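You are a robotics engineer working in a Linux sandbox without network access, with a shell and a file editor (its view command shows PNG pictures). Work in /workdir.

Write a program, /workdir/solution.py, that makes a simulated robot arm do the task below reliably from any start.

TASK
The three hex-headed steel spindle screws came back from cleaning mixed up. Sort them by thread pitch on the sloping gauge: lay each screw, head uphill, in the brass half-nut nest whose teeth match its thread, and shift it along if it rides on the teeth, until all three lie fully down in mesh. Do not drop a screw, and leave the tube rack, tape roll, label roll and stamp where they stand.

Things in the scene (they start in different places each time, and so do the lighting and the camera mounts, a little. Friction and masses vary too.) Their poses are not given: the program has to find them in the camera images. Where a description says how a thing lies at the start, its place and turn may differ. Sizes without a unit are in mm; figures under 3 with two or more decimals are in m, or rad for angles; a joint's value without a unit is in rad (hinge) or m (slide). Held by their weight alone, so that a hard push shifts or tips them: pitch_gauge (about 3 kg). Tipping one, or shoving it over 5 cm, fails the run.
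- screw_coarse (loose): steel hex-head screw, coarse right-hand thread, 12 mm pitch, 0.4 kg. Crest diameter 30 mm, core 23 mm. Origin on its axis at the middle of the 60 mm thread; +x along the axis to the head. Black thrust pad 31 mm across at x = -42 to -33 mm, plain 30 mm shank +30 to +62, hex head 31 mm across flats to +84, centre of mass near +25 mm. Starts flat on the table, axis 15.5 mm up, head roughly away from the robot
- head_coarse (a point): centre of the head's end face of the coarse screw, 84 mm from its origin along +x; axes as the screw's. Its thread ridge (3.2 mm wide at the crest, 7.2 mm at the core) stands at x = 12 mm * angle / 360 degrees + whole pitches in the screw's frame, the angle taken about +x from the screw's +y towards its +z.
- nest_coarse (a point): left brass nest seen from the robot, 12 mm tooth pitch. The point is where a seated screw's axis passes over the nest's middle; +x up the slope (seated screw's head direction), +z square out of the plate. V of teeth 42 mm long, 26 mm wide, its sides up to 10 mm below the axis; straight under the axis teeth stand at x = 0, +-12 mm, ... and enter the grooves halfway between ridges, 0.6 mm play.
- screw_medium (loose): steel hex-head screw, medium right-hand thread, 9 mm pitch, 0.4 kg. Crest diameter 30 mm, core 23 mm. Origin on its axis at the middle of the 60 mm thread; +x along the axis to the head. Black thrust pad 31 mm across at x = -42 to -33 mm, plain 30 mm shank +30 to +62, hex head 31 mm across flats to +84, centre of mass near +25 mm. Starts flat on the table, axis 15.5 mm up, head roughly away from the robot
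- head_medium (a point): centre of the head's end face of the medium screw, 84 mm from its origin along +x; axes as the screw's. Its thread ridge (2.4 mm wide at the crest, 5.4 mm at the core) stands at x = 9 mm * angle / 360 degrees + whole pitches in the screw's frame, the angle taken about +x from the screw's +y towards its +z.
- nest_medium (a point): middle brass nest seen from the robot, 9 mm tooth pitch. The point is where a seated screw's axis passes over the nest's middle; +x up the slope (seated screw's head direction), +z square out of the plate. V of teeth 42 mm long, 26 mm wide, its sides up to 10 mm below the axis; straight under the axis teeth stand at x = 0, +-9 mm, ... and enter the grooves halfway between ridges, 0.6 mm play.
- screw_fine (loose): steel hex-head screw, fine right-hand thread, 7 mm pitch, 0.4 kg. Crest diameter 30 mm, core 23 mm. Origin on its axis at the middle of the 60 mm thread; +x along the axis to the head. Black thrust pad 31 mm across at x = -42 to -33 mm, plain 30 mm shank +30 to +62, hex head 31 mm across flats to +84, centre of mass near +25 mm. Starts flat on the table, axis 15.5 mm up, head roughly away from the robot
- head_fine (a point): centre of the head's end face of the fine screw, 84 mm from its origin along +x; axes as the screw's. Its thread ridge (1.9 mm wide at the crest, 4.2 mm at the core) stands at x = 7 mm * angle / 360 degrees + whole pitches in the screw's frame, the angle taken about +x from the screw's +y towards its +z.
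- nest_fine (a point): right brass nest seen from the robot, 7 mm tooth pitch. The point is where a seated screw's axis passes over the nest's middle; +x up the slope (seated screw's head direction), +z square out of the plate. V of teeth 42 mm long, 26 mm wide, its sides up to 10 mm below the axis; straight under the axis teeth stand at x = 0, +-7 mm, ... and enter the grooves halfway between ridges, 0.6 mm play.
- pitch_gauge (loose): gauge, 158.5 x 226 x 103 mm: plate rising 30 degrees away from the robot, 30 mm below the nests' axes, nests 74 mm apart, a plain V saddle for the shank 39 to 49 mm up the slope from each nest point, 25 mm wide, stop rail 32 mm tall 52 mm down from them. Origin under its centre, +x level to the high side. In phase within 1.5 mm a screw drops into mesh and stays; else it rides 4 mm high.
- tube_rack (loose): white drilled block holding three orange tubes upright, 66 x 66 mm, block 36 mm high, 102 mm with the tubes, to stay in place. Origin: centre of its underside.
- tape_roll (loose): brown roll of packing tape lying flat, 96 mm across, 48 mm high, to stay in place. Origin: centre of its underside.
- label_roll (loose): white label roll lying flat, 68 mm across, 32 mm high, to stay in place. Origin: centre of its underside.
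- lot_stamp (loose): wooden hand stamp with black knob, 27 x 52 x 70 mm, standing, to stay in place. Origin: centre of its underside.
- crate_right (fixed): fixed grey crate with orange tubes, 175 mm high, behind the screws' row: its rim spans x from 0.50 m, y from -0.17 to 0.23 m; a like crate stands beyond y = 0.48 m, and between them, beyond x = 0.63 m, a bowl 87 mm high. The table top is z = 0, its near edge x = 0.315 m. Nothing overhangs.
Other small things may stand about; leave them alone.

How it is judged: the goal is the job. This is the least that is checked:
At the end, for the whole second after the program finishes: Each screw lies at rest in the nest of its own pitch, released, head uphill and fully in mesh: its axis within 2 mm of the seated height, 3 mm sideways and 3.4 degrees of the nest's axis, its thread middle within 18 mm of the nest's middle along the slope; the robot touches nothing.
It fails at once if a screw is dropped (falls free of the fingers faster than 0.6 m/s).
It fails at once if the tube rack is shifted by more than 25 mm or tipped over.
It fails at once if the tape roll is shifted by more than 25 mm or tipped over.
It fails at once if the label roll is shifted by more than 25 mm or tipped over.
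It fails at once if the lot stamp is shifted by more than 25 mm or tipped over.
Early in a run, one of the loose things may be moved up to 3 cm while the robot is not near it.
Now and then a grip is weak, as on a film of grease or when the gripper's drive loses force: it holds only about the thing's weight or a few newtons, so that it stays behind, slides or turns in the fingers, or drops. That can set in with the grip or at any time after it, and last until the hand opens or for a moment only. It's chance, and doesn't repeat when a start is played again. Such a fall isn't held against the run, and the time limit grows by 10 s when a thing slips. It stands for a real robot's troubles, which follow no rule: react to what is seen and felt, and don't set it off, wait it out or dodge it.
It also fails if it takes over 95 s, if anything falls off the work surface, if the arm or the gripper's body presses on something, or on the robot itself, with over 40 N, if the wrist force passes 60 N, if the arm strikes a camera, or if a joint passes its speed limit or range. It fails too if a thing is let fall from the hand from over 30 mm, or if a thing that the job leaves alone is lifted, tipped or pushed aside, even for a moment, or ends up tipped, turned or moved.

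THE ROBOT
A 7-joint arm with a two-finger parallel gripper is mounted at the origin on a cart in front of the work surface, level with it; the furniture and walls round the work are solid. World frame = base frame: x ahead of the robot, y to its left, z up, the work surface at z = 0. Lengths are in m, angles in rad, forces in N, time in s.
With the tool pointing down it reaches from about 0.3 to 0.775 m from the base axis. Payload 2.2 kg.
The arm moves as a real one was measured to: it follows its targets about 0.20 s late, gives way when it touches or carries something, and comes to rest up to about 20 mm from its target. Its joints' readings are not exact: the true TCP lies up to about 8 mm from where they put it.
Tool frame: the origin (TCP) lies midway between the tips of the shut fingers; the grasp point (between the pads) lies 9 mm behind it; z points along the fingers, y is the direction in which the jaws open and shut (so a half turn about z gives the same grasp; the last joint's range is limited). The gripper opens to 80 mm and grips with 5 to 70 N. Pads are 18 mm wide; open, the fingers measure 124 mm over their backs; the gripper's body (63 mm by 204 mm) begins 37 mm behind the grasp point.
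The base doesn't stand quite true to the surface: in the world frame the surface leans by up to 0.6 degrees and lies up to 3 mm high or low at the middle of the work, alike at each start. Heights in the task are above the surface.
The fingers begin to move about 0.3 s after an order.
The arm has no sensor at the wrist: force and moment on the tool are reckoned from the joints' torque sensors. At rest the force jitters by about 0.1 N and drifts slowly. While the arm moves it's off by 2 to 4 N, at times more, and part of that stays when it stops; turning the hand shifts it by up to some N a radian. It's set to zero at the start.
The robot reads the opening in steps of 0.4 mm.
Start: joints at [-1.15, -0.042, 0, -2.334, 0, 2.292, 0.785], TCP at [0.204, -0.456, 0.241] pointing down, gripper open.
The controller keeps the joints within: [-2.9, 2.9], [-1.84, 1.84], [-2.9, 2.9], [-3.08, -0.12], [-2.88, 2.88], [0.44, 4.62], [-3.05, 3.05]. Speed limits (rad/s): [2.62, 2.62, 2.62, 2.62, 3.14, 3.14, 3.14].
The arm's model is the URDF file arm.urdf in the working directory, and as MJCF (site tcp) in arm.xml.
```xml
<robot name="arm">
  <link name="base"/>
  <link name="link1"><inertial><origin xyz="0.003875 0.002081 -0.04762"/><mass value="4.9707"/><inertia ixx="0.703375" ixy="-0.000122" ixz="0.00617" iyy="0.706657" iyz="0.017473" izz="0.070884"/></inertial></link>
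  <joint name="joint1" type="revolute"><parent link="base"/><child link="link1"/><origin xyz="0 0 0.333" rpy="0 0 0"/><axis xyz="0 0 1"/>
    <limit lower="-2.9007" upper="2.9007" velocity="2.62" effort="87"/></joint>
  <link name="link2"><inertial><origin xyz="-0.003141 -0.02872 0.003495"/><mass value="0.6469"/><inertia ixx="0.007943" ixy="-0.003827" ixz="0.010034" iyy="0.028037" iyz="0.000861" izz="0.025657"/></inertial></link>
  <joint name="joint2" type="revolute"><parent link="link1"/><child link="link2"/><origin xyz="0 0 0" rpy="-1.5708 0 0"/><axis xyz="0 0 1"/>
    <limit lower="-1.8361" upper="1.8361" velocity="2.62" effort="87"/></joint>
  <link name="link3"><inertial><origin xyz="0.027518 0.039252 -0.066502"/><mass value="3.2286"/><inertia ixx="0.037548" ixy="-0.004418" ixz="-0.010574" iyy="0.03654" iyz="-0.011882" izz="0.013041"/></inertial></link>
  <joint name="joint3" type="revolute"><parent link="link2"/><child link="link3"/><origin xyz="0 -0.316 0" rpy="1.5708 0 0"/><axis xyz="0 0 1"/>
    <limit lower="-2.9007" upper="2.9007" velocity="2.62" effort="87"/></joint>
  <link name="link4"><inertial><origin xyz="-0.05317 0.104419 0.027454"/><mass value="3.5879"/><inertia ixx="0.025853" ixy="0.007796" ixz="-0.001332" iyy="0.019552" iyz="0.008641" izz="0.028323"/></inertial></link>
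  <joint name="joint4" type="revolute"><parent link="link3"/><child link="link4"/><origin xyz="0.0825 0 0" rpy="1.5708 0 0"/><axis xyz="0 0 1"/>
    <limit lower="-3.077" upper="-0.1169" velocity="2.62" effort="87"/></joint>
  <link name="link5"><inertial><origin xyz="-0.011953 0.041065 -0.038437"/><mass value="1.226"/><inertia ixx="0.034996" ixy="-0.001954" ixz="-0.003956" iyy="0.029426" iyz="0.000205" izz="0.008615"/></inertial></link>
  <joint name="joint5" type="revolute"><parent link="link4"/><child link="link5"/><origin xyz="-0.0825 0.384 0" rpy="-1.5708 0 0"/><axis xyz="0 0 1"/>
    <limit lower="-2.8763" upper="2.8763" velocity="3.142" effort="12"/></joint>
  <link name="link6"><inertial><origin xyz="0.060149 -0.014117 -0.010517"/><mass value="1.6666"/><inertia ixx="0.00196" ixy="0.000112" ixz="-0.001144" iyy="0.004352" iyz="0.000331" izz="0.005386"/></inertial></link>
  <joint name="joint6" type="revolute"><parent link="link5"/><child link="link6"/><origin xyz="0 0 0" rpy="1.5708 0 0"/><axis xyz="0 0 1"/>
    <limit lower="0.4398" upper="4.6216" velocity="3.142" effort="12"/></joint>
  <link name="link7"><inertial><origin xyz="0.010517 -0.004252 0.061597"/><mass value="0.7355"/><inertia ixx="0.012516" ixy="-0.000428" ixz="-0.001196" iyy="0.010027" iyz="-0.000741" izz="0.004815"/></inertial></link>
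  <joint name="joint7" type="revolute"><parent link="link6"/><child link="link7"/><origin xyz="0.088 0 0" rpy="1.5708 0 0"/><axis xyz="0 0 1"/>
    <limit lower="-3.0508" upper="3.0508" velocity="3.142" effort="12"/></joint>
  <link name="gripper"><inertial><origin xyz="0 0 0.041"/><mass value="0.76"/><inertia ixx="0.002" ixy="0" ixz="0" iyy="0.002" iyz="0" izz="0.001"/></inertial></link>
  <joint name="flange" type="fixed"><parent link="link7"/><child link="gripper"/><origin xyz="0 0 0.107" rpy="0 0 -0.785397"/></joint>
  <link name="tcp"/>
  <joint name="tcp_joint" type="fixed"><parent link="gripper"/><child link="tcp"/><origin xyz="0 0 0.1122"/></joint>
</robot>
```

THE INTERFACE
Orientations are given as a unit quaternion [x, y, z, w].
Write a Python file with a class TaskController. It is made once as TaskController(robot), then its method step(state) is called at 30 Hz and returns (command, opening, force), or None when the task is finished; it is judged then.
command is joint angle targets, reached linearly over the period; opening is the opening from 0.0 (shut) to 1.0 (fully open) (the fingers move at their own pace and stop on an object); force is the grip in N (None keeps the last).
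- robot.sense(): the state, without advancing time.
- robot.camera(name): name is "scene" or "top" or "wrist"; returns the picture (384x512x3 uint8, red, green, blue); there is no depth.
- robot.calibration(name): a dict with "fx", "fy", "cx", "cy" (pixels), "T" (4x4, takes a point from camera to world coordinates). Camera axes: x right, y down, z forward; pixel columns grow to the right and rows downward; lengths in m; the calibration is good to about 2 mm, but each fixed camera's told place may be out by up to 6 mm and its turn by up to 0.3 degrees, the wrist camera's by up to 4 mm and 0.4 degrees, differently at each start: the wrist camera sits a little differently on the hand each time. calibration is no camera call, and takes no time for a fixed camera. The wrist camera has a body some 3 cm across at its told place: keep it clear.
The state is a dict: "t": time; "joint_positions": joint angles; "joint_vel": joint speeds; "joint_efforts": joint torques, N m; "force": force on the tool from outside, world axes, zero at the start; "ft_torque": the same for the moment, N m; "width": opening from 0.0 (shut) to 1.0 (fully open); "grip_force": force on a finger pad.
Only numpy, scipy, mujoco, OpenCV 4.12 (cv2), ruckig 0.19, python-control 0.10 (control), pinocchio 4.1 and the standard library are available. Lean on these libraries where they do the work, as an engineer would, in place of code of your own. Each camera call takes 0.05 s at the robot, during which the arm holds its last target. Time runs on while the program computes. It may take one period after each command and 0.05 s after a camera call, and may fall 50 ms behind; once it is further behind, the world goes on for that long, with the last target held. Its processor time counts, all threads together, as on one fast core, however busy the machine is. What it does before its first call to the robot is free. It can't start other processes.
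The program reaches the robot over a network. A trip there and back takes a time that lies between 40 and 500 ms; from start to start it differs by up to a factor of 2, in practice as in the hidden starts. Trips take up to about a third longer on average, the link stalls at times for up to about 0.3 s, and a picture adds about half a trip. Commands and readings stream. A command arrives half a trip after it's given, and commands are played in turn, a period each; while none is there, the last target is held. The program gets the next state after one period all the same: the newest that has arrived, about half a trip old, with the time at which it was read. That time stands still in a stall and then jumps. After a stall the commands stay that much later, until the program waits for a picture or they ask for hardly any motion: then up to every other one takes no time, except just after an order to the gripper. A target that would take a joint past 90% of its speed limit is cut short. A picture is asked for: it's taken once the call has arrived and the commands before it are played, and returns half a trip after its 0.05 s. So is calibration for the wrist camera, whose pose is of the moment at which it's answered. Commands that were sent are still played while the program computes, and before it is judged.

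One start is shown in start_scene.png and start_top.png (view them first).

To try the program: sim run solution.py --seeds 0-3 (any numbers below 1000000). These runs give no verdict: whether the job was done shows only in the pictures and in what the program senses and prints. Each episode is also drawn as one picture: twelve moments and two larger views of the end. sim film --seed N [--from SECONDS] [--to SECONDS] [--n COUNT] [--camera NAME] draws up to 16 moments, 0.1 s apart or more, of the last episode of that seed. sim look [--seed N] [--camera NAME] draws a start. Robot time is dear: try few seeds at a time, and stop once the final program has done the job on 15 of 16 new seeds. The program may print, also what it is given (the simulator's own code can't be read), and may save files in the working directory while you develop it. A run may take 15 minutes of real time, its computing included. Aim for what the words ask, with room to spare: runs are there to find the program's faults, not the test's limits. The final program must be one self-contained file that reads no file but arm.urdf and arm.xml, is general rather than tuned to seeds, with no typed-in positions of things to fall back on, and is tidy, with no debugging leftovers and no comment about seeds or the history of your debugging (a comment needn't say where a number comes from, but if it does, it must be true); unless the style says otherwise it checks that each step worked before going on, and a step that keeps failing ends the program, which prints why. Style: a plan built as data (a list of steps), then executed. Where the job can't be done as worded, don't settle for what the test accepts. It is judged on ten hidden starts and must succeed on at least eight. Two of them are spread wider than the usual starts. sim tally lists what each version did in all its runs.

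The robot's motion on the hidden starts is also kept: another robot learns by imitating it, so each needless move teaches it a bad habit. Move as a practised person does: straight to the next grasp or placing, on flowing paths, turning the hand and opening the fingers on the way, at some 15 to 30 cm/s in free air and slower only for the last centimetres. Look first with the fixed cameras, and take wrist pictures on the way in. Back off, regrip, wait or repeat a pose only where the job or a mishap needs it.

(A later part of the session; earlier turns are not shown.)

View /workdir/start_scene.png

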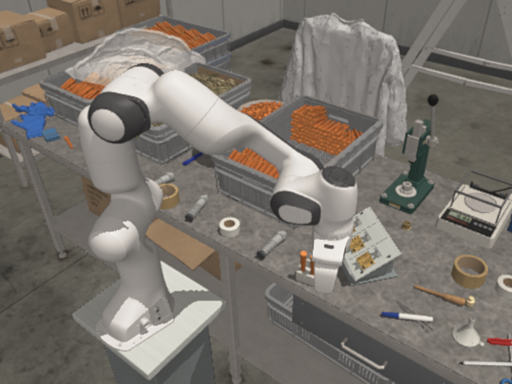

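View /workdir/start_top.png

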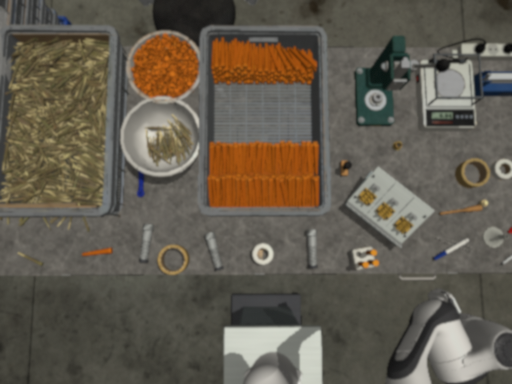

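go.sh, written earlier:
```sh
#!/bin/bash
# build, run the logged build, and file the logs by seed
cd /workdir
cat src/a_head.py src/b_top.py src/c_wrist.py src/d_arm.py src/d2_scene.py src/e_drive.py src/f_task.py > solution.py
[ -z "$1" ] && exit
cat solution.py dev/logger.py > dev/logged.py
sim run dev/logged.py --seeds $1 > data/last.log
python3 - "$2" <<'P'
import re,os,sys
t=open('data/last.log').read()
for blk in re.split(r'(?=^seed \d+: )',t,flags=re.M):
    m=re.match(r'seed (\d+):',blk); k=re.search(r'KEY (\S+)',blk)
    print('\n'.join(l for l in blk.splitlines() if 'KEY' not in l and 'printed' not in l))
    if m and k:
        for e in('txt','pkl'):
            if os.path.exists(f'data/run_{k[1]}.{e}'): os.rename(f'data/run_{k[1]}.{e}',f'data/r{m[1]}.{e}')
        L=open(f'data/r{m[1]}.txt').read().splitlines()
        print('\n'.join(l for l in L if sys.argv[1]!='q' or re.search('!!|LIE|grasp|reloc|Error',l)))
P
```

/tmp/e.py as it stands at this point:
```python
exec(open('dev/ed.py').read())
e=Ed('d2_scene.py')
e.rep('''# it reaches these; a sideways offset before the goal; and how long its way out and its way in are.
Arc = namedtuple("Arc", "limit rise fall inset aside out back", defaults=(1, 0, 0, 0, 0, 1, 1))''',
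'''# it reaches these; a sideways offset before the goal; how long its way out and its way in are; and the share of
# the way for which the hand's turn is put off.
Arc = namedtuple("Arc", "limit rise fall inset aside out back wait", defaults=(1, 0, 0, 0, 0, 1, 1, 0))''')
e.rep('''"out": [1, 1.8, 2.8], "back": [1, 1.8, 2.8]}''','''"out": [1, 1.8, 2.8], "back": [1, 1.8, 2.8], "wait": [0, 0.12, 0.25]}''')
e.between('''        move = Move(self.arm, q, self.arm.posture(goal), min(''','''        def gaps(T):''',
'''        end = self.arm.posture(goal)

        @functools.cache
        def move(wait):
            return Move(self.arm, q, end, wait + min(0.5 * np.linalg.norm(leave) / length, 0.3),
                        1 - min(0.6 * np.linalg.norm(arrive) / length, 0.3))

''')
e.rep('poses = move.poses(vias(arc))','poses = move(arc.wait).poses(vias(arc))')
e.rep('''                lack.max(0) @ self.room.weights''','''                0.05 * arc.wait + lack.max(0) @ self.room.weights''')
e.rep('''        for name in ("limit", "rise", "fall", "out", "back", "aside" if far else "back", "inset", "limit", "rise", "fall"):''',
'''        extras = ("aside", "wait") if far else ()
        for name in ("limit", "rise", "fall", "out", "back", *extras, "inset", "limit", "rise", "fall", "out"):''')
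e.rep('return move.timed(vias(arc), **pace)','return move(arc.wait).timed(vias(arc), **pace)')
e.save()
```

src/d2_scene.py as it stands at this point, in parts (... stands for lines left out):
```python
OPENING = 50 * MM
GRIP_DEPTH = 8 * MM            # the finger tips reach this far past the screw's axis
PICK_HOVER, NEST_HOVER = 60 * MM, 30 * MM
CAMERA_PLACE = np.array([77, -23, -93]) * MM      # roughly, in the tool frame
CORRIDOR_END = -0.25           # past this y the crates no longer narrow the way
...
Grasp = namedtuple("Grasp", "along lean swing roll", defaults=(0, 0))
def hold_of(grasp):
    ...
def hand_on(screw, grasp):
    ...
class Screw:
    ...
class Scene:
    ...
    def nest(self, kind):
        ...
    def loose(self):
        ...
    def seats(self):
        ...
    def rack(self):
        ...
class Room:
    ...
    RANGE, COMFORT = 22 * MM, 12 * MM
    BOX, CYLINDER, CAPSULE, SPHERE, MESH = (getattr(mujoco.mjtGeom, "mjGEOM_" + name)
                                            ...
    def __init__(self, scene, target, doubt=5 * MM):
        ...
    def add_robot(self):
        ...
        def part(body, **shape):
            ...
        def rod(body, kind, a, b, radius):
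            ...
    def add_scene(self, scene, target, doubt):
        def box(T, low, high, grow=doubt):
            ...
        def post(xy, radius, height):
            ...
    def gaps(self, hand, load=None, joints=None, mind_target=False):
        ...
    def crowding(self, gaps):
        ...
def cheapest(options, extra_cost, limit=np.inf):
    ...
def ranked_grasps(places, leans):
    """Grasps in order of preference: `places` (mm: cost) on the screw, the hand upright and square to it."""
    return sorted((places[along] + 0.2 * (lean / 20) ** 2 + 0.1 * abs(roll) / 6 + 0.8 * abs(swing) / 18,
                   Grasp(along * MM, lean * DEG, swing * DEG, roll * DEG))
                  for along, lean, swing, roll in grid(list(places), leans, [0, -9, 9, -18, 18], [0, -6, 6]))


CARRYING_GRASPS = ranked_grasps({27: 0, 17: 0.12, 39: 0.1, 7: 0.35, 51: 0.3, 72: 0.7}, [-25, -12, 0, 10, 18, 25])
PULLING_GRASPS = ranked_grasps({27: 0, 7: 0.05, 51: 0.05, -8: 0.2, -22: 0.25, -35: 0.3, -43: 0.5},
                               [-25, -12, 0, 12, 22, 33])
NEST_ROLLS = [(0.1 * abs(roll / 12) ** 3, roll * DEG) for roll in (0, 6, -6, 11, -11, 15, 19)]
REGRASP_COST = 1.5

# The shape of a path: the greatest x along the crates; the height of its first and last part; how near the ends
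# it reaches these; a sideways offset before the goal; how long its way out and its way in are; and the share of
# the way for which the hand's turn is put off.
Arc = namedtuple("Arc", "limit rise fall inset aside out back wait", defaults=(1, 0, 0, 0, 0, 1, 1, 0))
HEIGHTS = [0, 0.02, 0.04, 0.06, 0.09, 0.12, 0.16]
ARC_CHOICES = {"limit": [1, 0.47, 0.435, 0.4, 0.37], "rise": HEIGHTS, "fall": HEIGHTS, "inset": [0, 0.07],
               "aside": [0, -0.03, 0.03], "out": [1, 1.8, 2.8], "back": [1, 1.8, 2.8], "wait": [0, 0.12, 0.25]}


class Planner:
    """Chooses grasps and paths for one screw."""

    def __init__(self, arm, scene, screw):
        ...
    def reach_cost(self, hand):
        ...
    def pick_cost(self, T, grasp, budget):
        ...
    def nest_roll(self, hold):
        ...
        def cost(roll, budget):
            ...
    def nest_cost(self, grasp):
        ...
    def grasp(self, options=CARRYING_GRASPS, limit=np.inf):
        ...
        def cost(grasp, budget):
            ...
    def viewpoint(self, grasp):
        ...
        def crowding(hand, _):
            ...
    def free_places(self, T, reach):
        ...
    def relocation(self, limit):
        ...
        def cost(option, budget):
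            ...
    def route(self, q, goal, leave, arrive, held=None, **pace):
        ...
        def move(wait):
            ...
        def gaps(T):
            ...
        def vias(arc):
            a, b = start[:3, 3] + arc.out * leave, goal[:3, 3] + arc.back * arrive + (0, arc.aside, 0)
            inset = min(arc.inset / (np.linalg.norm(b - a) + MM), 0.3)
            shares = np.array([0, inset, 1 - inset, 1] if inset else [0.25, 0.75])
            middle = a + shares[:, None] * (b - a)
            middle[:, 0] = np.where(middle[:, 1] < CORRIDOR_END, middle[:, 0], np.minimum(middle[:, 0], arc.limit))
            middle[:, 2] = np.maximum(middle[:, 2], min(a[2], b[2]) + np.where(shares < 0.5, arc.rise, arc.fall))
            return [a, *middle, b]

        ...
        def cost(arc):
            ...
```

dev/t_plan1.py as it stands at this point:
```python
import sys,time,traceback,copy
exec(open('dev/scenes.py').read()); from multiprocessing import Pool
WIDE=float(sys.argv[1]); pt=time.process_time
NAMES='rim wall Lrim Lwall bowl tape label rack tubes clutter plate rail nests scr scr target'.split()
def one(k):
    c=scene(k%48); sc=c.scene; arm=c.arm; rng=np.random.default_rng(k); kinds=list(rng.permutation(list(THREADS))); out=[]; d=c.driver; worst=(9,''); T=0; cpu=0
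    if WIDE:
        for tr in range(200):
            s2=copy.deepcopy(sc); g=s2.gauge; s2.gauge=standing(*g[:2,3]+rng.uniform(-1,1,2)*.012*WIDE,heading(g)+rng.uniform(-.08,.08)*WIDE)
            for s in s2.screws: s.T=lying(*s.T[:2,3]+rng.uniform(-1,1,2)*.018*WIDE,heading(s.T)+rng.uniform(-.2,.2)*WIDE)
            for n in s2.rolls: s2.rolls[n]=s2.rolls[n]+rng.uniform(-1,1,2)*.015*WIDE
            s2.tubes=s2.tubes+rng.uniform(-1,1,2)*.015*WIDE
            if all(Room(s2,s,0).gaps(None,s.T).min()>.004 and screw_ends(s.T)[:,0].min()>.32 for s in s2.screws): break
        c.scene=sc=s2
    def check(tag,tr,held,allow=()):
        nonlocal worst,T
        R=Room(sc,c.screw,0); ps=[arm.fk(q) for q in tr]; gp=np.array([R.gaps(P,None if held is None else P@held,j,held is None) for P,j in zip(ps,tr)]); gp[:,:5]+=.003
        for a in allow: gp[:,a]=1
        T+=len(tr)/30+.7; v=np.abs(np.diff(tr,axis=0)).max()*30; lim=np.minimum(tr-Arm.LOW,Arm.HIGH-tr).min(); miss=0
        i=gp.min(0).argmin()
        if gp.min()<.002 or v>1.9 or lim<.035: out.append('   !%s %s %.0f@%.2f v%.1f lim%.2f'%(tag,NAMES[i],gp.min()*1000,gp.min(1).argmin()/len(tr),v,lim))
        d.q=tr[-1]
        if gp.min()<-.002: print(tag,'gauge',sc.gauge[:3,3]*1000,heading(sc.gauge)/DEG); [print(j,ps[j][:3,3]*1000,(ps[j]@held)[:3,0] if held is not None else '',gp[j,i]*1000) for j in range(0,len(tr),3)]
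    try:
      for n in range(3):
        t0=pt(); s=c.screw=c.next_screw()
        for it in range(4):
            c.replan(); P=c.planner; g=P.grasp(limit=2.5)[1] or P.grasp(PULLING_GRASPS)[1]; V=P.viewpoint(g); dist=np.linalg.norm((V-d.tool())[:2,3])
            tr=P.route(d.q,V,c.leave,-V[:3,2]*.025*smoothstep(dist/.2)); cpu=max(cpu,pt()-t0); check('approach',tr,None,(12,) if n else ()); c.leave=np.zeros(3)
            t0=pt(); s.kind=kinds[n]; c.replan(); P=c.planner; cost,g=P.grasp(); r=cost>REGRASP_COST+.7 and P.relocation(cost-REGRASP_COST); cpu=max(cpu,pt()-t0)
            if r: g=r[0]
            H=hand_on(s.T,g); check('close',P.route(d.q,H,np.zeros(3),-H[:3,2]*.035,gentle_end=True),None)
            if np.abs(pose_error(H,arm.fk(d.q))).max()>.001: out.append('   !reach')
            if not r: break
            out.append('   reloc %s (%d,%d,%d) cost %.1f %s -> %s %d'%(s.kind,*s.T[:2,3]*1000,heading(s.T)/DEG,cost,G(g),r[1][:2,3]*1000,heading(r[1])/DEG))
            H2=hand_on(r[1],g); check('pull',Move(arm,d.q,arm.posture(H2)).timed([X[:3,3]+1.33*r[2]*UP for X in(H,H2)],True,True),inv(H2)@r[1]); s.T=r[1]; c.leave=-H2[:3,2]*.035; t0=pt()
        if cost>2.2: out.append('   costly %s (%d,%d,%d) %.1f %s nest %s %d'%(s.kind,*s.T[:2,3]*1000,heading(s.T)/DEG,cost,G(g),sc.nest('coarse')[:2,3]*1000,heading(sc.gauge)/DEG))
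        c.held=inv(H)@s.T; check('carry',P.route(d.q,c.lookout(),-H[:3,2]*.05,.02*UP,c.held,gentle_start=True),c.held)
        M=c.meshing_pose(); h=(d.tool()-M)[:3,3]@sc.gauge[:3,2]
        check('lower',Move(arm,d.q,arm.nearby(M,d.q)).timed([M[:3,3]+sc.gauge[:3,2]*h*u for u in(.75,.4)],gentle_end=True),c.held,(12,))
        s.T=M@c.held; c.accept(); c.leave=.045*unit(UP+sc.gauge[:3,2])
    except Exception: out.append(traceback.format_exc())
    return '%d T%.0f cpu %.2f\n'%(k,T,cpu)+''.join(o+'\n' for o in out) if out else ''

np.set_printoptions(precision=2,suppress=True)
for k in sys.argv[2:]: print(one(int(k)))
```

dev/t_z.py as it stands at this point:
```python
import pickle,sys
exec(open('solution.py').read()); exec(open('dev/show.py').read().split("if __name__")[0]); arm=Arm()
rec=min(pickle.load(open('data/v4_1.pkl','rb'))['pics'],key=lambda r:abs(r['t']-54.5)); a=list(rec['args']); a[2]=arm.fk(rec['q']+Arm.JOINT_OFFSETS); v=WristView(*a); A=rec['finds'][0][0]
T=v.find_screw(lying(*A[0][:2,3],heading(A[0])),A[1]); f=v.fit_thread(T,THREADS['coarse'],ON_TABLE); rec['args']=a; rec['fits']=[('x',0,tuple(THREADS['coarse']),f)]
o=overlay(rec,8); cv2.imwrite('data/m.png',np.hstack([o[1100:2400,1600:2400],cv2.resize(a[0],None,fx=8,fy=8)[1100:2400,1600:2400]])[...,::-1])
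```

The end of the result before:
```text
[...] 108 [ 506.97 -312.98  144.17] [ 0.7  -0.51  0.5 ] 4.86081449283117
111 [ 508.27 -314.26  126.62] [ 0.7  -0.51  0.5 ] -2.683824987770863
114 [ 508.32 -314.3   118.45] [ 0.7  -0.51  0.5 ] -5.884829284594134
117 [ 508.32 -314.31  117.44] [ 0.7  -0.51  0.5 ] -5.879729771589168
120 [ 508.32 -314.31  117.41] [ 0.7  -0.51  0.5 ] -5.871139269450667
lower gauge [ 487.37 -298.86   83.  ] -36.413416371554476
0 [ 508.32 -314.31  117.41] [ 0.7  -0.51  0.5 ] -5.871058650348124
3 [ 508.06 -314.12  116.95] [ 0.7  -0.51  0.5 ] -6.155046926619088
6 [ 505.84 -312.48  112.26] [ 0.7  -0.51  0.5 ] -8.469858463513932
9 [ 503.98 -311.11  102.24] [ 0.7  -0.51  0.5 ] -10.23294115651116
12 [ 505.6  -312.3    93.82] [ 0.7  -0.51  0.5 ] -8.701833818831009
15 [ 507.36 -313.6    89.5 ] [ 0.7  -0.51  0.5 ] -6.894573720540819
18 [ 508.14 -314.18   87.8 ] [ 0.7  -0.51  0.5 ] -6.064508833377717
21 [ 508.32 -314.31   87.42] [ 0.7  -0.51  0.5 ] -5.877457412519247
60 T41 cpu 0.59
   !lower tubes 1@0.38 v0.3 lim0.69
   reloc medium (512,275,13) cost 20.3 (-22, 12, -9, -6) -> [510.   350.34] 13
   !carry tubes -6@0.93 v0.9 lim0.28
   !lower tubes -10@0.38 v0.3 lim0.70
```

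```bash
cd /workdir && cat > /tmp/e.py <<'EOF'
exec(open('dev/ed.py').read())
e=Ed('d2_scene.py')
e.between('# it reaches these; a sideways','HEIGHTS =','''# it reaches these; sideways offsets after the start and before the goal; and how long its ways out and in are.
Arc = namedtuple("Arc", "limit rise fall inset swerve aside out back", defaults=(1, 0, 0, 0, 0, 0, 1, 1))
''')
e.rep('''"aside": [0, -0.03, 0.03], "out": [1, 1.8, 2.8], "back": [1, 1.8, 2.8], "wait": [0, 0.12, 0.25]}''','''"swerve": [0, -0.02, 0.02], "aside": [0, -0.03, 0.03], "out": [1, 1.8, 2.8], "back": [1, 1.8, 2.8]}''')
e.between('''        end = self.arm.posture(goal)

        @functools.cache
        def move''','''        def gaps(T):''',
'''        move = Move(self.arm, q, self.arm.posture(goal), min(0.5 * np.linalg.norm(leave) / length, 0.3),
                    1 - min(0.6 * np.linalg.norm(arrive) / length, 0.3))

''')
e.rep('move(arc.wait)','move')
e.rep('0.05 * arc.wait + ','')
e.rep('''            a, b = start[:3, 3] + arc.out * leave, goal[:3, 3] + arc.back * arrive + (0, arc.aside, 0)
''','''            a = start[:3, 3] + arc.out * leave + (0, arc.swerve, 0)
            b = goal[:3, 3] + arc.back * arrive + (0, arc.aside, 0)
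''')
e.rep('''                lack.max(0) @ self.room.weights''','''                2 * abs(arc.swerve) + lack.max(0) @ self.room.weights''')
e.rep('extras = ("aside", "wait") if far else ()','sideways = ("aside", "swerve") if far else ()')
e.rep('*extras','*sideways')
e.save()
EOF
python3 /tmp/e.py; dev/go.sh
sed -i -e "s/^        M=c.meshing_pose();/        print('cost',cost,G(g),P.nest_roll(hold_of(g)),c.planner.nest_roll(inv(upright(c.held,(0,0,-1)))),s.kind,sc.tubes*1000); M=c.meshing_pose();/" -e 's/\[print(j,ps.*$/pass/' dev/t_plan1.py; OMP_NUM_THREADS=1 python3 dev/t_plan1.py 1.5 79 38 60 56 25 91
```

```text
cost 0.17200000000000001 (27, -12, 0, 6) (np.float64(0.0), 0.0) (np.float64(0.0), 0.0) coarse [[ 372.14 -252.81]
 [ 395.82 -274.95]
 [ 417.72 -249.71]]
cost 1.9482169675983665 (17, 18, -18, -6) (np.float64(0.3779211161143406), 0.0) (np.float64(0.002058554312980588), 0.0) fine [[ 372.14 -252.81]
 [ 395.82 -274.95]
 [ 417.72 -249.71]]
carry gauge [ 543.78 -381.23   83.  ] -26.084537958220817
cost 2.806343285482183 (39, -25, -18, 6) (np.float64(0.003354590020946937), 0.0) (np.float64(0.0125), 0.10471975511965978) medium [[ 372.14 -252.81]
 [ 395.82 -274.95]
 [ 417.72 -249.71]]
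79 T35 cpu 0.48
   !close target -1@0.75 v1.4 lim0.28
   costly medium (479,-198,-29) 2.8 (39, -25, -18, 6) nest [ 576.32 -314.77] -26
   !carry rail -14@0.34 v0.7 lim0.73

cost 0.1373903991734965 (27, 0, 0, 0) (np.float64(0.1373903991734965), 0.19198621771937624) (np.float64(0.1373903991734967), 0.19198621771937624) coarse [[ 365.38 -332.93]
 [ 407.48 -314.68]
 [ 395.18 -345.86]]
cost 0.6913218308923993 (17, 0, 9, 0) (np.float64(0.1155836619291712), -0.10471975511965978) (np.float64(0.11558366192917287), -0.10471975511965978) medium [[ 365.38 -332.93]
 [ 407.48 -314.68]
 [ 395.18 -345.86]]
cost 0.7402437689365857 (17, 18, -9, 0) (np.float64(0.0125), 0.10471975511965978) (np.float64(0.010140914879101307), 0.0) fine [[ 365.38 -332.93]
 [ 407.48 -314.68]
 [ 395.18 -345.86]]

cost 0.0 (27, 0, 0, 0) (np.float64(0.0), 0.0) (np.float64(0.0), 0.0) fine [[ 423.23 -310.28]
 [ 396.49 -291.71]
 [ 441.8  -283.16]]
cost 1.2550990855360222 (51, -12, -9, 6) (np.float64(0.3461003242868733), 0.19198621771937624) (np.float64(0.3938812354718523), 0.2617993877991494) coarse [[ 423.23 -310.28]
 [ 396.49 -291.71]
 [ 441.8  -283.16]]
carry gauge [ 487.37 -298.86   83.  ] -36.413416371554476
cost 0.01085449179668297 (27, 0, 0, 0) (np.float64(0.01085449179668297), 0.0) (np.float64(0.01085449179668297), 0.0) medium [[ 423.23 -310.28]
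 [ 396.49 -291.71]
 [ 441.8  -283.16]]
lower gauge [ 487.37 -298.86   83.  ] -36.413416371554476
60 T41 cpu 0.58
   !lower tubes 1@0.38 v0.3 lim0.69
   reloc medium (512,275,13) cost 20.3 (-22, 12, -9, -6) -> [510.   350.34] 13
   !carry tubes -6@0.93 v0.9 lim0.28
   !lower tubes -10@0.38 v0.3 lim0.70

cost 1.790581320182484 (7, 25, 9, 0) (np.float64(0.6977508238928006), -0.19198621771937624) (np.float64(0.6893828213834128), -0.10471975511965978) coarse [[ 341.63 -296.95]
 [ 372.32 -307.66]
 [ 383.43 -276.55]]
cost 0.1888491201799774 (27, 0, 0, 6) (np.float64(0.012857377048132152), -0.10471975511965978) (np.float64(0.012857377048132244), -0.10471975511965978) medium [[ 341.63 -296.95]
 [ 372.32 -307.66]
 [ 383.43 -276.55]]
cost 0.21448968448364508 (17, 10, 0, 0) (np.float64(0.0), 0.0) (np.float64(0.0), 0.0) fine [[ 341.63 -296.95]
 [ 372.32 -307.66]
 [ 383.43 -276.55]]
56 T34 cpu 0.52
   !carry rail 0@0.22 v1.5 lim0.28

cost 0.012264645333427252 (27, 0, 0, 0) (np.float64(0.012264645333427252), 0.0) (np.float64(0.012264645333427252), 0.0) medium [[ 335.33 -331.9 ]
 [ 381.1  -339.69]
 [ 354.67 -358.54]]
cost 0.051400611535343976 (27, 10, 0, 0) (np.float64(0.001400611535343972), 0.0) (np.float64(0.0014006115353446336), 0.0) fine [[ 335.33 -331.9 ]
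 [ 381.1  -339.69]
 [ 354.67 -358.54]]
cost 0.6160589465574804 (27, 0, 0, 6) (np.float64(0.0), 0.0) (np.float64(0.0), 0.0) coarse [[ 335.33 -331.9 ]
 [ 381.1  -339.69]
 [ 354.67 -358.54]]
25 T34 cpu 0.13
   !carry tape 1@0.13 v0.8 lim0.36

cost 0.031645246303279306 (27, 0, 0, 0) (np.float64(0.031645246303279306), 0.0) (np.float64(0.031645246303277086), 0.0) medium [[ 392.42 -249.21]
 [ 436.33 -233.82]
 [ 422.12 -263.41]]
cost 0.3062447526396267 (17, 18, 0, 0) (np.float64(0.009789208558109209), 0.0) (np.float64(0.009789208558106274), 0.0) coarse [[ 392.42 -249.21]
 [ 436.33 -233.82]
 [ 422.12 -263.41]]
cost 1.8877692769501988 (7, 18, -18, 6) (np.float64(0.0), 0.0) (np.float64(0.0), 0.0) fine [[ 392.42 -249.21]
 [ 436.33 -233.82]
 [ 422.12 -263.41]]
91 T36 cpu 0.24
   !carry tape 6@0.01 v1.8 lim0.02
```

```bash
cd /workdir && OMP_NUM_THREADS=1 python3 dev/t_plan.py 0 0 48 | grep '!\|T[0-9]'; cat dev/go.sh; dev/go.sh 25,34 q
```

```text
0 T39 cpu 0.49
1 T39 cpu 0.52
2 T38 cpu 0.47
3 T40 cpu 0.47
5 T40 cpu 0.58
7 T35 cpu 0.24
   !lower rim 1@0.38 v0.2 lim0.58
   !approach rim 1@0.10 v1.8 lim0.28
8 T33 cpu 0.64
   !lower scr -3@0.96 v0.2 lim0.30
12 T41 cpu 0.58
19 T33 cpu 0.31
   !lower rim 2@0.42 v0.2 lim0.73
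20 T41 cpu 0.55
   !close wall -0@0.98 v1.2 lim0.57
   !pull wall -0@0.09 v1.4 lim0.74
21 T38 cpu 0.55
   !pull bowl -11@0.00 v1.4 lim0.86
25 T34 cpu 0.12
   !carry tape 1@0.13 v1.4 lim0.25
29 T39 cpu 0.52
34 T41 cpu 0.58
   !lower scr 2@0.96 v0.2 lim0.26
36 T35 cpu 0.17
   !carry bowl -5@0.00 v1.0 lim0.19
39 T32 cpu 0.30
   !carry bowl 1@0.02 v1.4 lim0.33
41 T34 cpu 0.31
   !lower rim 2@0.36 v0.2 lim0.18
   !approach rim 2@0.16 v1.5 lim0.06
43 T36 cpu 0.24
   !lower scr 2@0.96 v0.3 lim0.86
45 T34 cpu 0.11
   !lower scr -1@0.96 v0.3 lim0.90
47 T35 cpu 0.30
   !carry bowl -7@0.00 v1.0 lim0.16
#!/bin/bash
# build, run the logged build, and file the logs by seed
cd /workdir
cat src/a_head.py src/b_top.py src/c_wrist.py src/d_arm.py src/d2_scene.py src/e_drive.py src/f_task.py > solution.py
[ -z "$1" ] && exit
cat solution.py dev/logger.py > dev/logged.py
sim run dev/logged.py --seeds $1 > data/last.log
python3 - "$2" <<'P'
import re,os,sys
t=open('data/last.log').read()
for blk in re.split(r'(?=^seed \d+: )',t,flags=re.M):
    m=re.match(r'seed (\d+):',blk); k=re.search(r'KEY (\S+)',blk)
    print('\n'.join(l for l in blk.splitlines() if 'KEY' not in l and 'printed' not in l))
    if m and k:
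        for e in('txt','pkl'):
            if os.path.exists(f'data/run_{k[1]}.{e}'): os.rename(f'data/run_{k[1]}.{e}',f'data/r{m[1]}.{e}')
        L=open(f'data/r{m[1]}.txt').read().splitlines()
        print('\n'.join(l for l in L if sys.argv[1]!='q' or re.search('!!|LIE seen|grasp |reloc|Error|NONE|INJECT',l)))
P

seed 25: ran (33.99 s, 1.39 s of it while the program computed)
  peaks (forces smoothed over 0.04 s; joint_speed as a share of its limit): {'wrist_N': 6.74, 'joint_speed': 0.45}
  4.2 grasp w 50.1 F 0 ((27, 0, 0, 0), 'medium', array([377.9, -85.4]))
     LIE seen medium True [-2.9  0.2 -1.4] ang [-0.1  0.3] phase err -0.6
 14.4 grasp w 50.1 F 0 ((27, 10, 0, 0), 'fine', array([463.2, 310.7]))
     LIE seen fine True [ 4.8  0.2 -1.1] ang [-0.6  0.8] phase err 0.4
 25.6 grasp w 50.1 F 0 ((27, 0, 0, 0), 'coarse', array([399.5,  39.6]))
     LIE seen coarse True [-3.6  0.3 -1.9] ang [-0.1  0.2] phase err -0.3
!! All three screws lie in mesh.
seed 34: ran (42.27 s, 3.52 s of it while the program computed)
  peaks (forces smoothed over 0.04 s; joint_speed as a share of its limit): {'wrist_N': 6.12, 'joint_speed': 0.52}
seed 25 drawn, picture: /workdir/pics/film_81_25.png
seed 34 drawn, picture: /workdir/pics/film_81_34.png
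2 run
  4.8 grasp w 50.1 F 0 ((27, 0, 0, 0), 'medium', array([443.5, 421.3]))
     LIE seen medium True [-3.   0.1 -1.5] ang [-0.1  0.4] phase err -0.4
     reloc ((-8, 12, 0, 0), array([490. , 329.5]), 9, 0.012) cpu 0.26
!! 21.0 s, step make_room: screw moved
 23.4 grasp w 50.1 F 0 ((72, -12, -18, -6), 'coarse', array([491.3, 329.6]))
     LIE seen coarse True [-0.6  0.  -1.4] ang [-0.1  0. ] phase err -0.7
 33.7 grasp w 50.1 F 0 ((27, 18, 0, -6), 'fine', array([ 377.8, -164. ]))
     LIE seen fine True [-1.9  0.2 -0.9] ang [-0.5  0.8] phase err -0.4
!! All three screws lie in mesh.
```

View /workdir/pics/film_81_34.png

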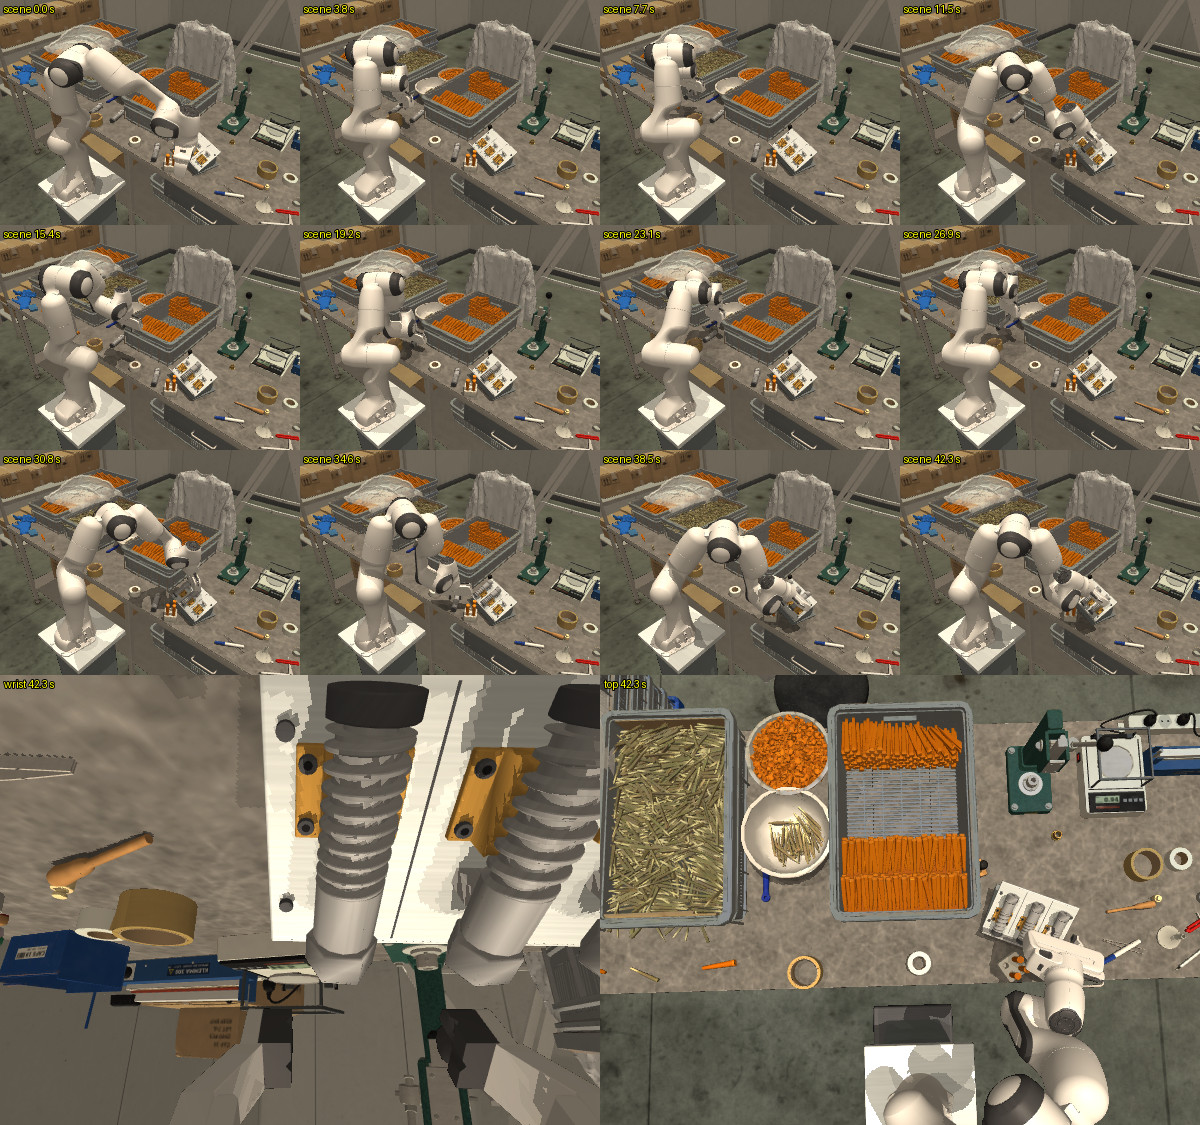

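```bash
cd /workdir && cat dev/scenes.py | head -30; ls data | head -80 | tr '\n' ' '
```

```text
import pickle,glob
exec(open('solution.py').read()); np.set_printoptions(precision=0,suppress=True,linewidth=200)
q0=np.array([-1.15,-.042,0,-2.334,0,2.292,.785])
class Fake:
    def __init__(s,d): s.d=d
    def sense(s): return dict(t=0,joint_positions=q0.copy(),width=1.,force=np.zeros(3),grip_force=0)
    def calibration(s,n): return s.d[n][1]
    def camera(s,n): return s.d[n][0]
def scene(k):
    c=TaskController(Fake(pickle.load(open(f'data/start_{k:03d}.pkl','rb')))); list(c.survey()); return c
G=lambda g:None if g is None else (round(g.along*1000),*[round(x/DEG) for x in g[1:]])
cal.pkl gp.pkl last.log layouts.pkl m.png m2.png old_r0.pkl old_r1.pkl p0.log p0_0.pkl p0b.log p1.pkl p2_0.pkl p2_1.pkl p3.pkl r0.pkl r0.txt r1.pkl r1.txt r12.pkl r12.txt r13.pkl r13.txt r16.pkl r16.txt r17.pkl r17.txt r18.pkl r18.txt r19.pkl r19.txt r2.pkl r2.txt r20.pkl r20.txt r21.pkl r21.txt r22.pkl r22.txt r23.pkl r23.txt r25.pkl r25.txt r3.pkl r3.txt r34.pkl r34.txt r4.pkl r4.txt r5.pkl r5.txt r7.pkl r7.txt r8.pkl r8.txt start_000.pkl start_001.pkl start_002.pkl start_003.pkl start_004.pkl start_005.pkl start_006.pkl start_007.pkl start_008.pkl start_009.pkl start_010.pkl start_011.pkl start_012.pkl start_013.pkl start_014.pkl start_015.pkl start_016.pkl start_017.pkl start_018.pkl start_019.pkl start_020.pkl start_021.pkl start_022.pkl start_023.pkl start_024.pkl
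```

```bash
cd /workdir && cat > /tmp/m.py <<'EOF'
exec(open('dev/scenes.py').read())
tiles=[]
for k in range(48):
    d=pickle.load(open(f'data/start_{k:03d}.pkl','rb')); im,cal=d['top']
    v=View(im,cal,cal['T']); ch=Chart((.33,-.56),(.80,-.08),.002)
    t=ch.draw(v,im,shift(z=.05)); t=np.ascontiguousarray(t.transpose(1,0,2)[::-1,::-1]); cv2.putText(t,str(k),(2,14),0,.5,(255,255,0),1); tiles.append(t)
M=np.vstack([np.hstack(tiles[i:i+8]) for i in range(0,48,8)]); cv2.imwrite('data/m.png',M[...,::-1])
EOF
python3 /tmp/m.py
```

View /workdir/data/m.png

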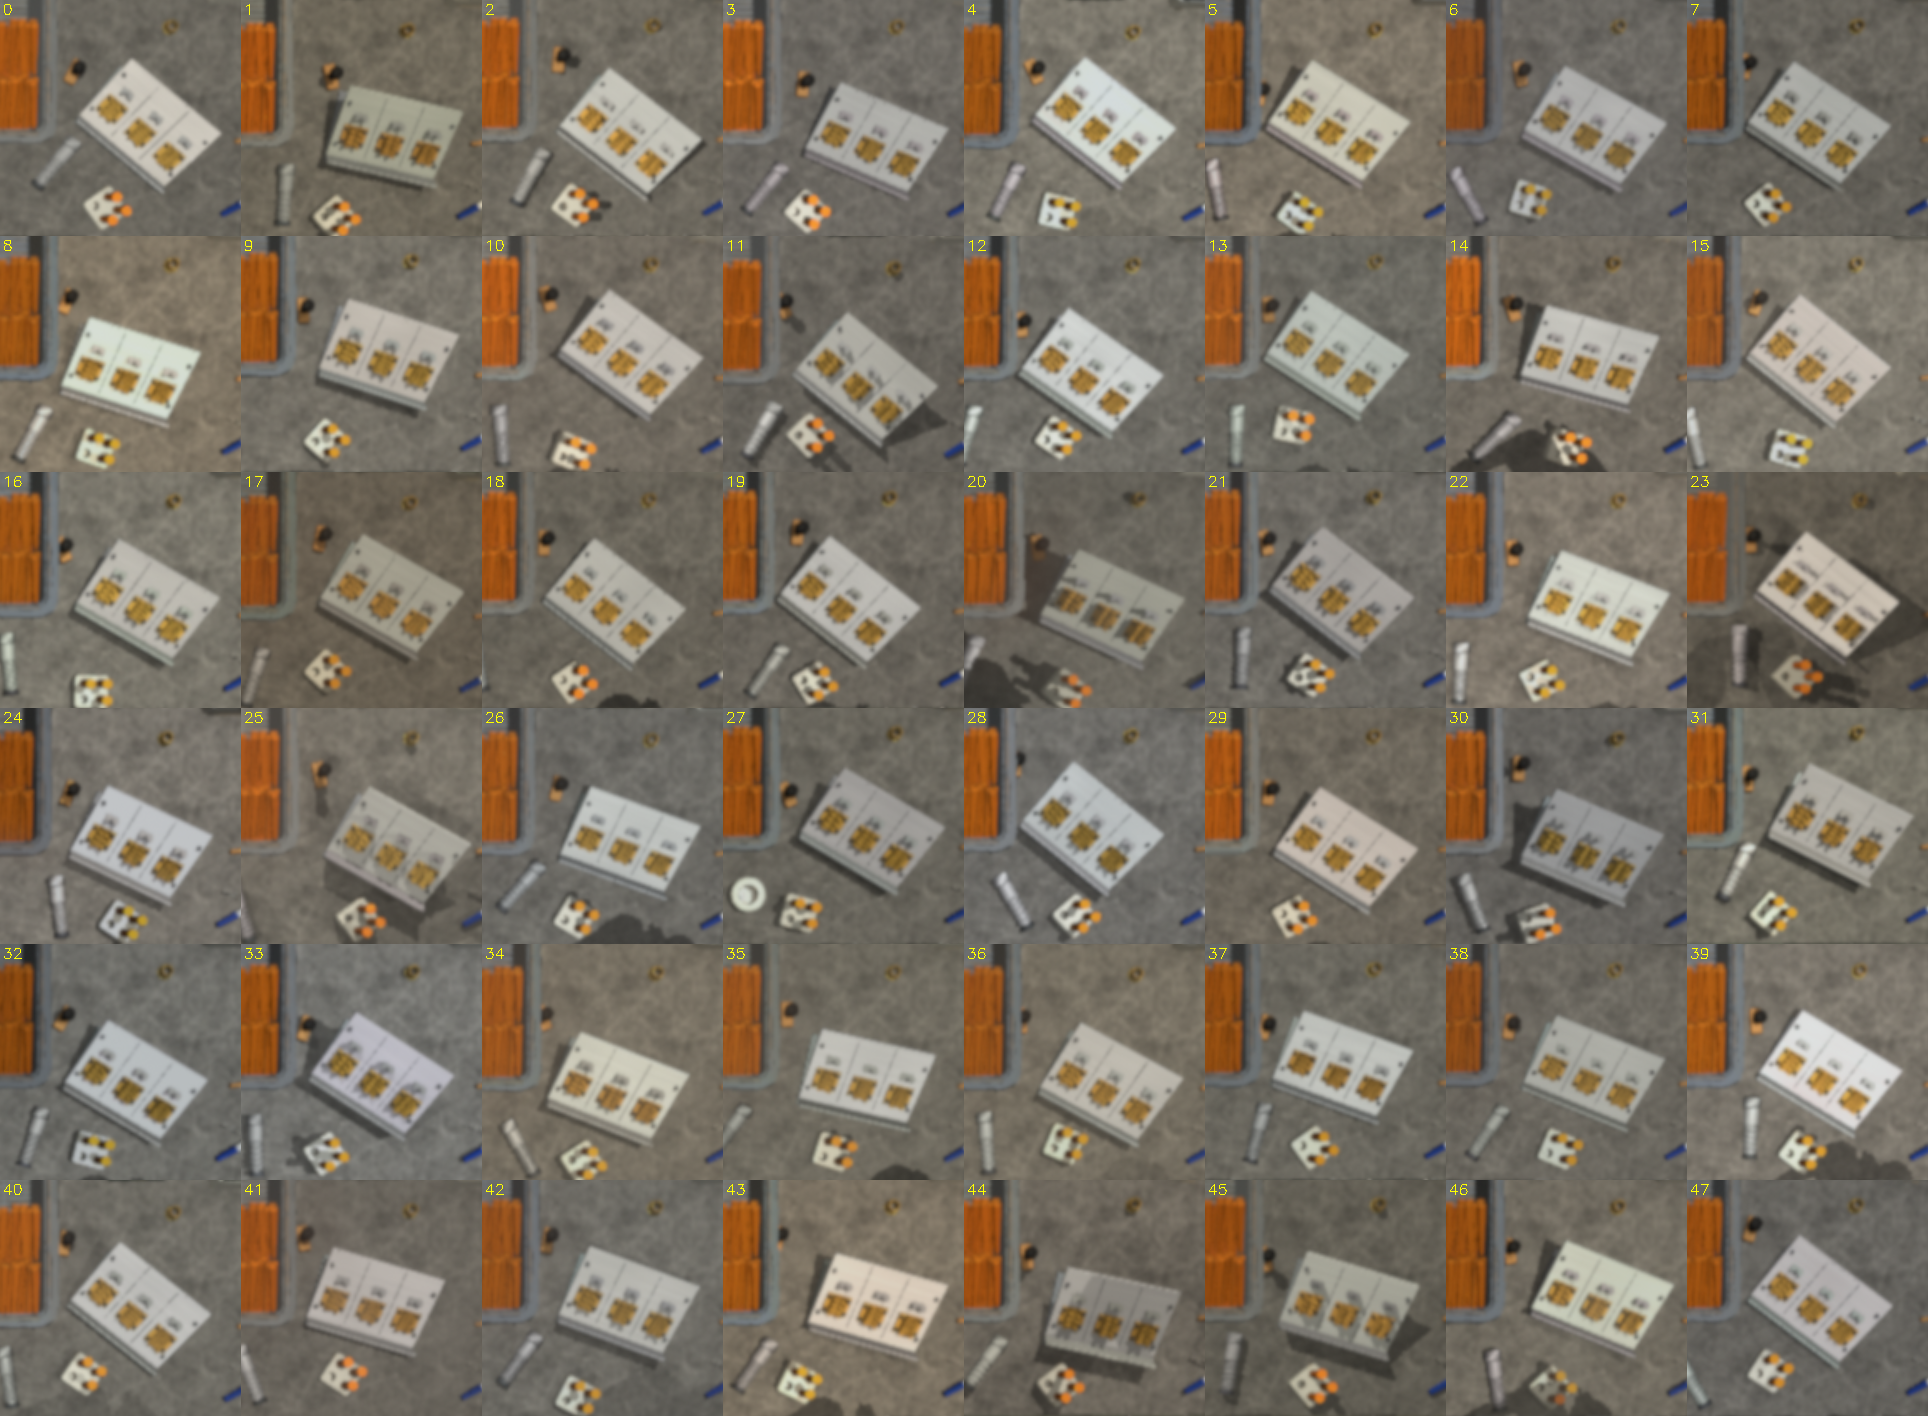

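```bash
cd /workdir && python3 - <<'EOF'
import ast,re,collections
s=open('solution.py').read(); t=ast.parse(s)
words=collections.Counter(re.findall(r'[A-Za-z_]\w*',s))
defs=set()
for n in ast.walk(t):
    if isinstance(n,(ast.FunctionDef,ast.ClassDef)): defs.add(n.name)
    if isinstance(n,ast.Name) and isinstance(n.ctx,ast.Store): defs.add(n.id)
    if isinstance(n,ast.Attribute) and isinstance(n.ctx,ast.Store): defs.add(n.attr)
    if isinstance(n,ast.alias): defs.add(n.asname or n.name)
    if isinstance(n,ast.arg): defs.add(n.arg)
print('once',[d for d in defs if words[d]<2])
# unused args / locals
for f in ast.walk(t):
    if isinstance(f,ast.FunctionDef):
        loads={n.id for n in ast.walk(f) if isinstance(n,ast.Name) and isinstance(n.ctx,ast.Load)}
        st={n.id for n in ast.walk(f) if isinstance(n,ast.Name) and isinstance(n.ctx,ast.Store)}|{a.arg for a in f.args.args}
        u=st-loads-{'_','self'}
        if u: print(f.name,u)
attrs_loaded={n.attr for n in ast.walk(t) if isinstance(n,ast.Attribute) and isinstance(n.ctx,ast.Load)}
print('attr never read',{n.attr for n in ast.walk(t) if isinstance(n,ast.Attribute) and isinstance(n.ctx,ast.Store)}-attrs_loaded)
L=s.splitlines()
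for i,l in enumerate(L,1):
    if len(l)>120: print(i,len(l),l)
    if l.startswith('# ------') and (L[i-2].strip() or L[i-3].strip()): print('blank lines before',i)
EOF
sed -n 360,376p solution.py; grep -n -i "seed" solution.py
```

```text
once ['disableflags']
seat {'scene'}
cost {'budget'}
attr never read {'disableflags'}
blank lines before 391
blank lines before 763
1203 121         options = sorted(((a + b, (grasp, goal)) for a, grasp in sorted(grasps.values())[:6] for b, goal in places[:60]),
blank lines before 1267
        chart = cv2.merge([grey, np.maximum(~free, 0.4 * ~self.open_table(height)).astype(np.float32)])
        along = np.array([-44, -26, -8, 10, 28, 46]) * MM      # from the middle of the screw's length
        spots = np.r_[grid(along, [0, -14 * MM, 14 * MM]), np.array([[-60, 0], [-74, 0], [57, 0], [73, 0]]) * MM]
        spots = (spots @ [1, 1j]).astype(np.complex64)

        def rate(centres, yaws):
            z = (self.CHART.cell(centres) @ [1, 1j]).astype(np.complex64)[:, None, None] + \
                np.exp(1j * yaws).astype(np.complex64)[:, None] * (spots / self.CHART.step)
            values = sample(chart, z.reshape(len(centres), -1, 1).view(np.float32)).reshape(*z.shape, 2)
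            v, taken = values[..., 0], values[..., 0:18:3, 1]
            body, left, right = v[..., 0:18:3], v[..., 1:18:3], v[..., 2:18:3]
            pad, past_pad, head, past_head = np.moveaxis(v[..., 18:], -1, 0)
            sides = np.tanh((body - (left + right) / 2 - 0.3 * np.abs(left - right)) / CONTRAST)
            ends = np.tanh(np.stack([body[..., 0] - pad, body[..., 4] - past_pad, head - past_head]) / CONTRAST)
            return 0.4 * sides.mean(-1) + 0.2 * sides.min(-1) + 0.2 * ends.mean(0) + 0.2 * ends.min(0) + \
                0.1 * np.tanh(2 * (past_pad - pad) / CONTRAST) - 0.8 * taken.mean(-1)

358:        seeds = near & free & self.open_table(height) & (raised > 0.02) & (raised > maximum_filter(raised, 3) - 0.03)
359:        seeds = self.XY[seeds][np.argsort(-raised[seeds])[:2500]]
379:        rough = rate(seeds, yaws) if len(seeds) else np.zeros(0)
382:            centres = seeds[i] + grid(span(7.5 * MM, 1.5 * MM), span(7.5 * MM, 1.5 * MM))
388:            rough[segment_distance(seeds, *screw_ends(T)[:, :2]) < 28 * MM] = 0
827:        seed = self.POSTURE + (azimuth, 0, 0, 0, 0, 0, max(azimuth - hand_yaw(goal) - 0.75 * np.pi, -2.8))
828:        return self.ik(goal, seed, self.POSTURE + (azimuth, 0, 0, 0, 0, 0, 0), self.POSTURE_WEIGHT, 30)
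```

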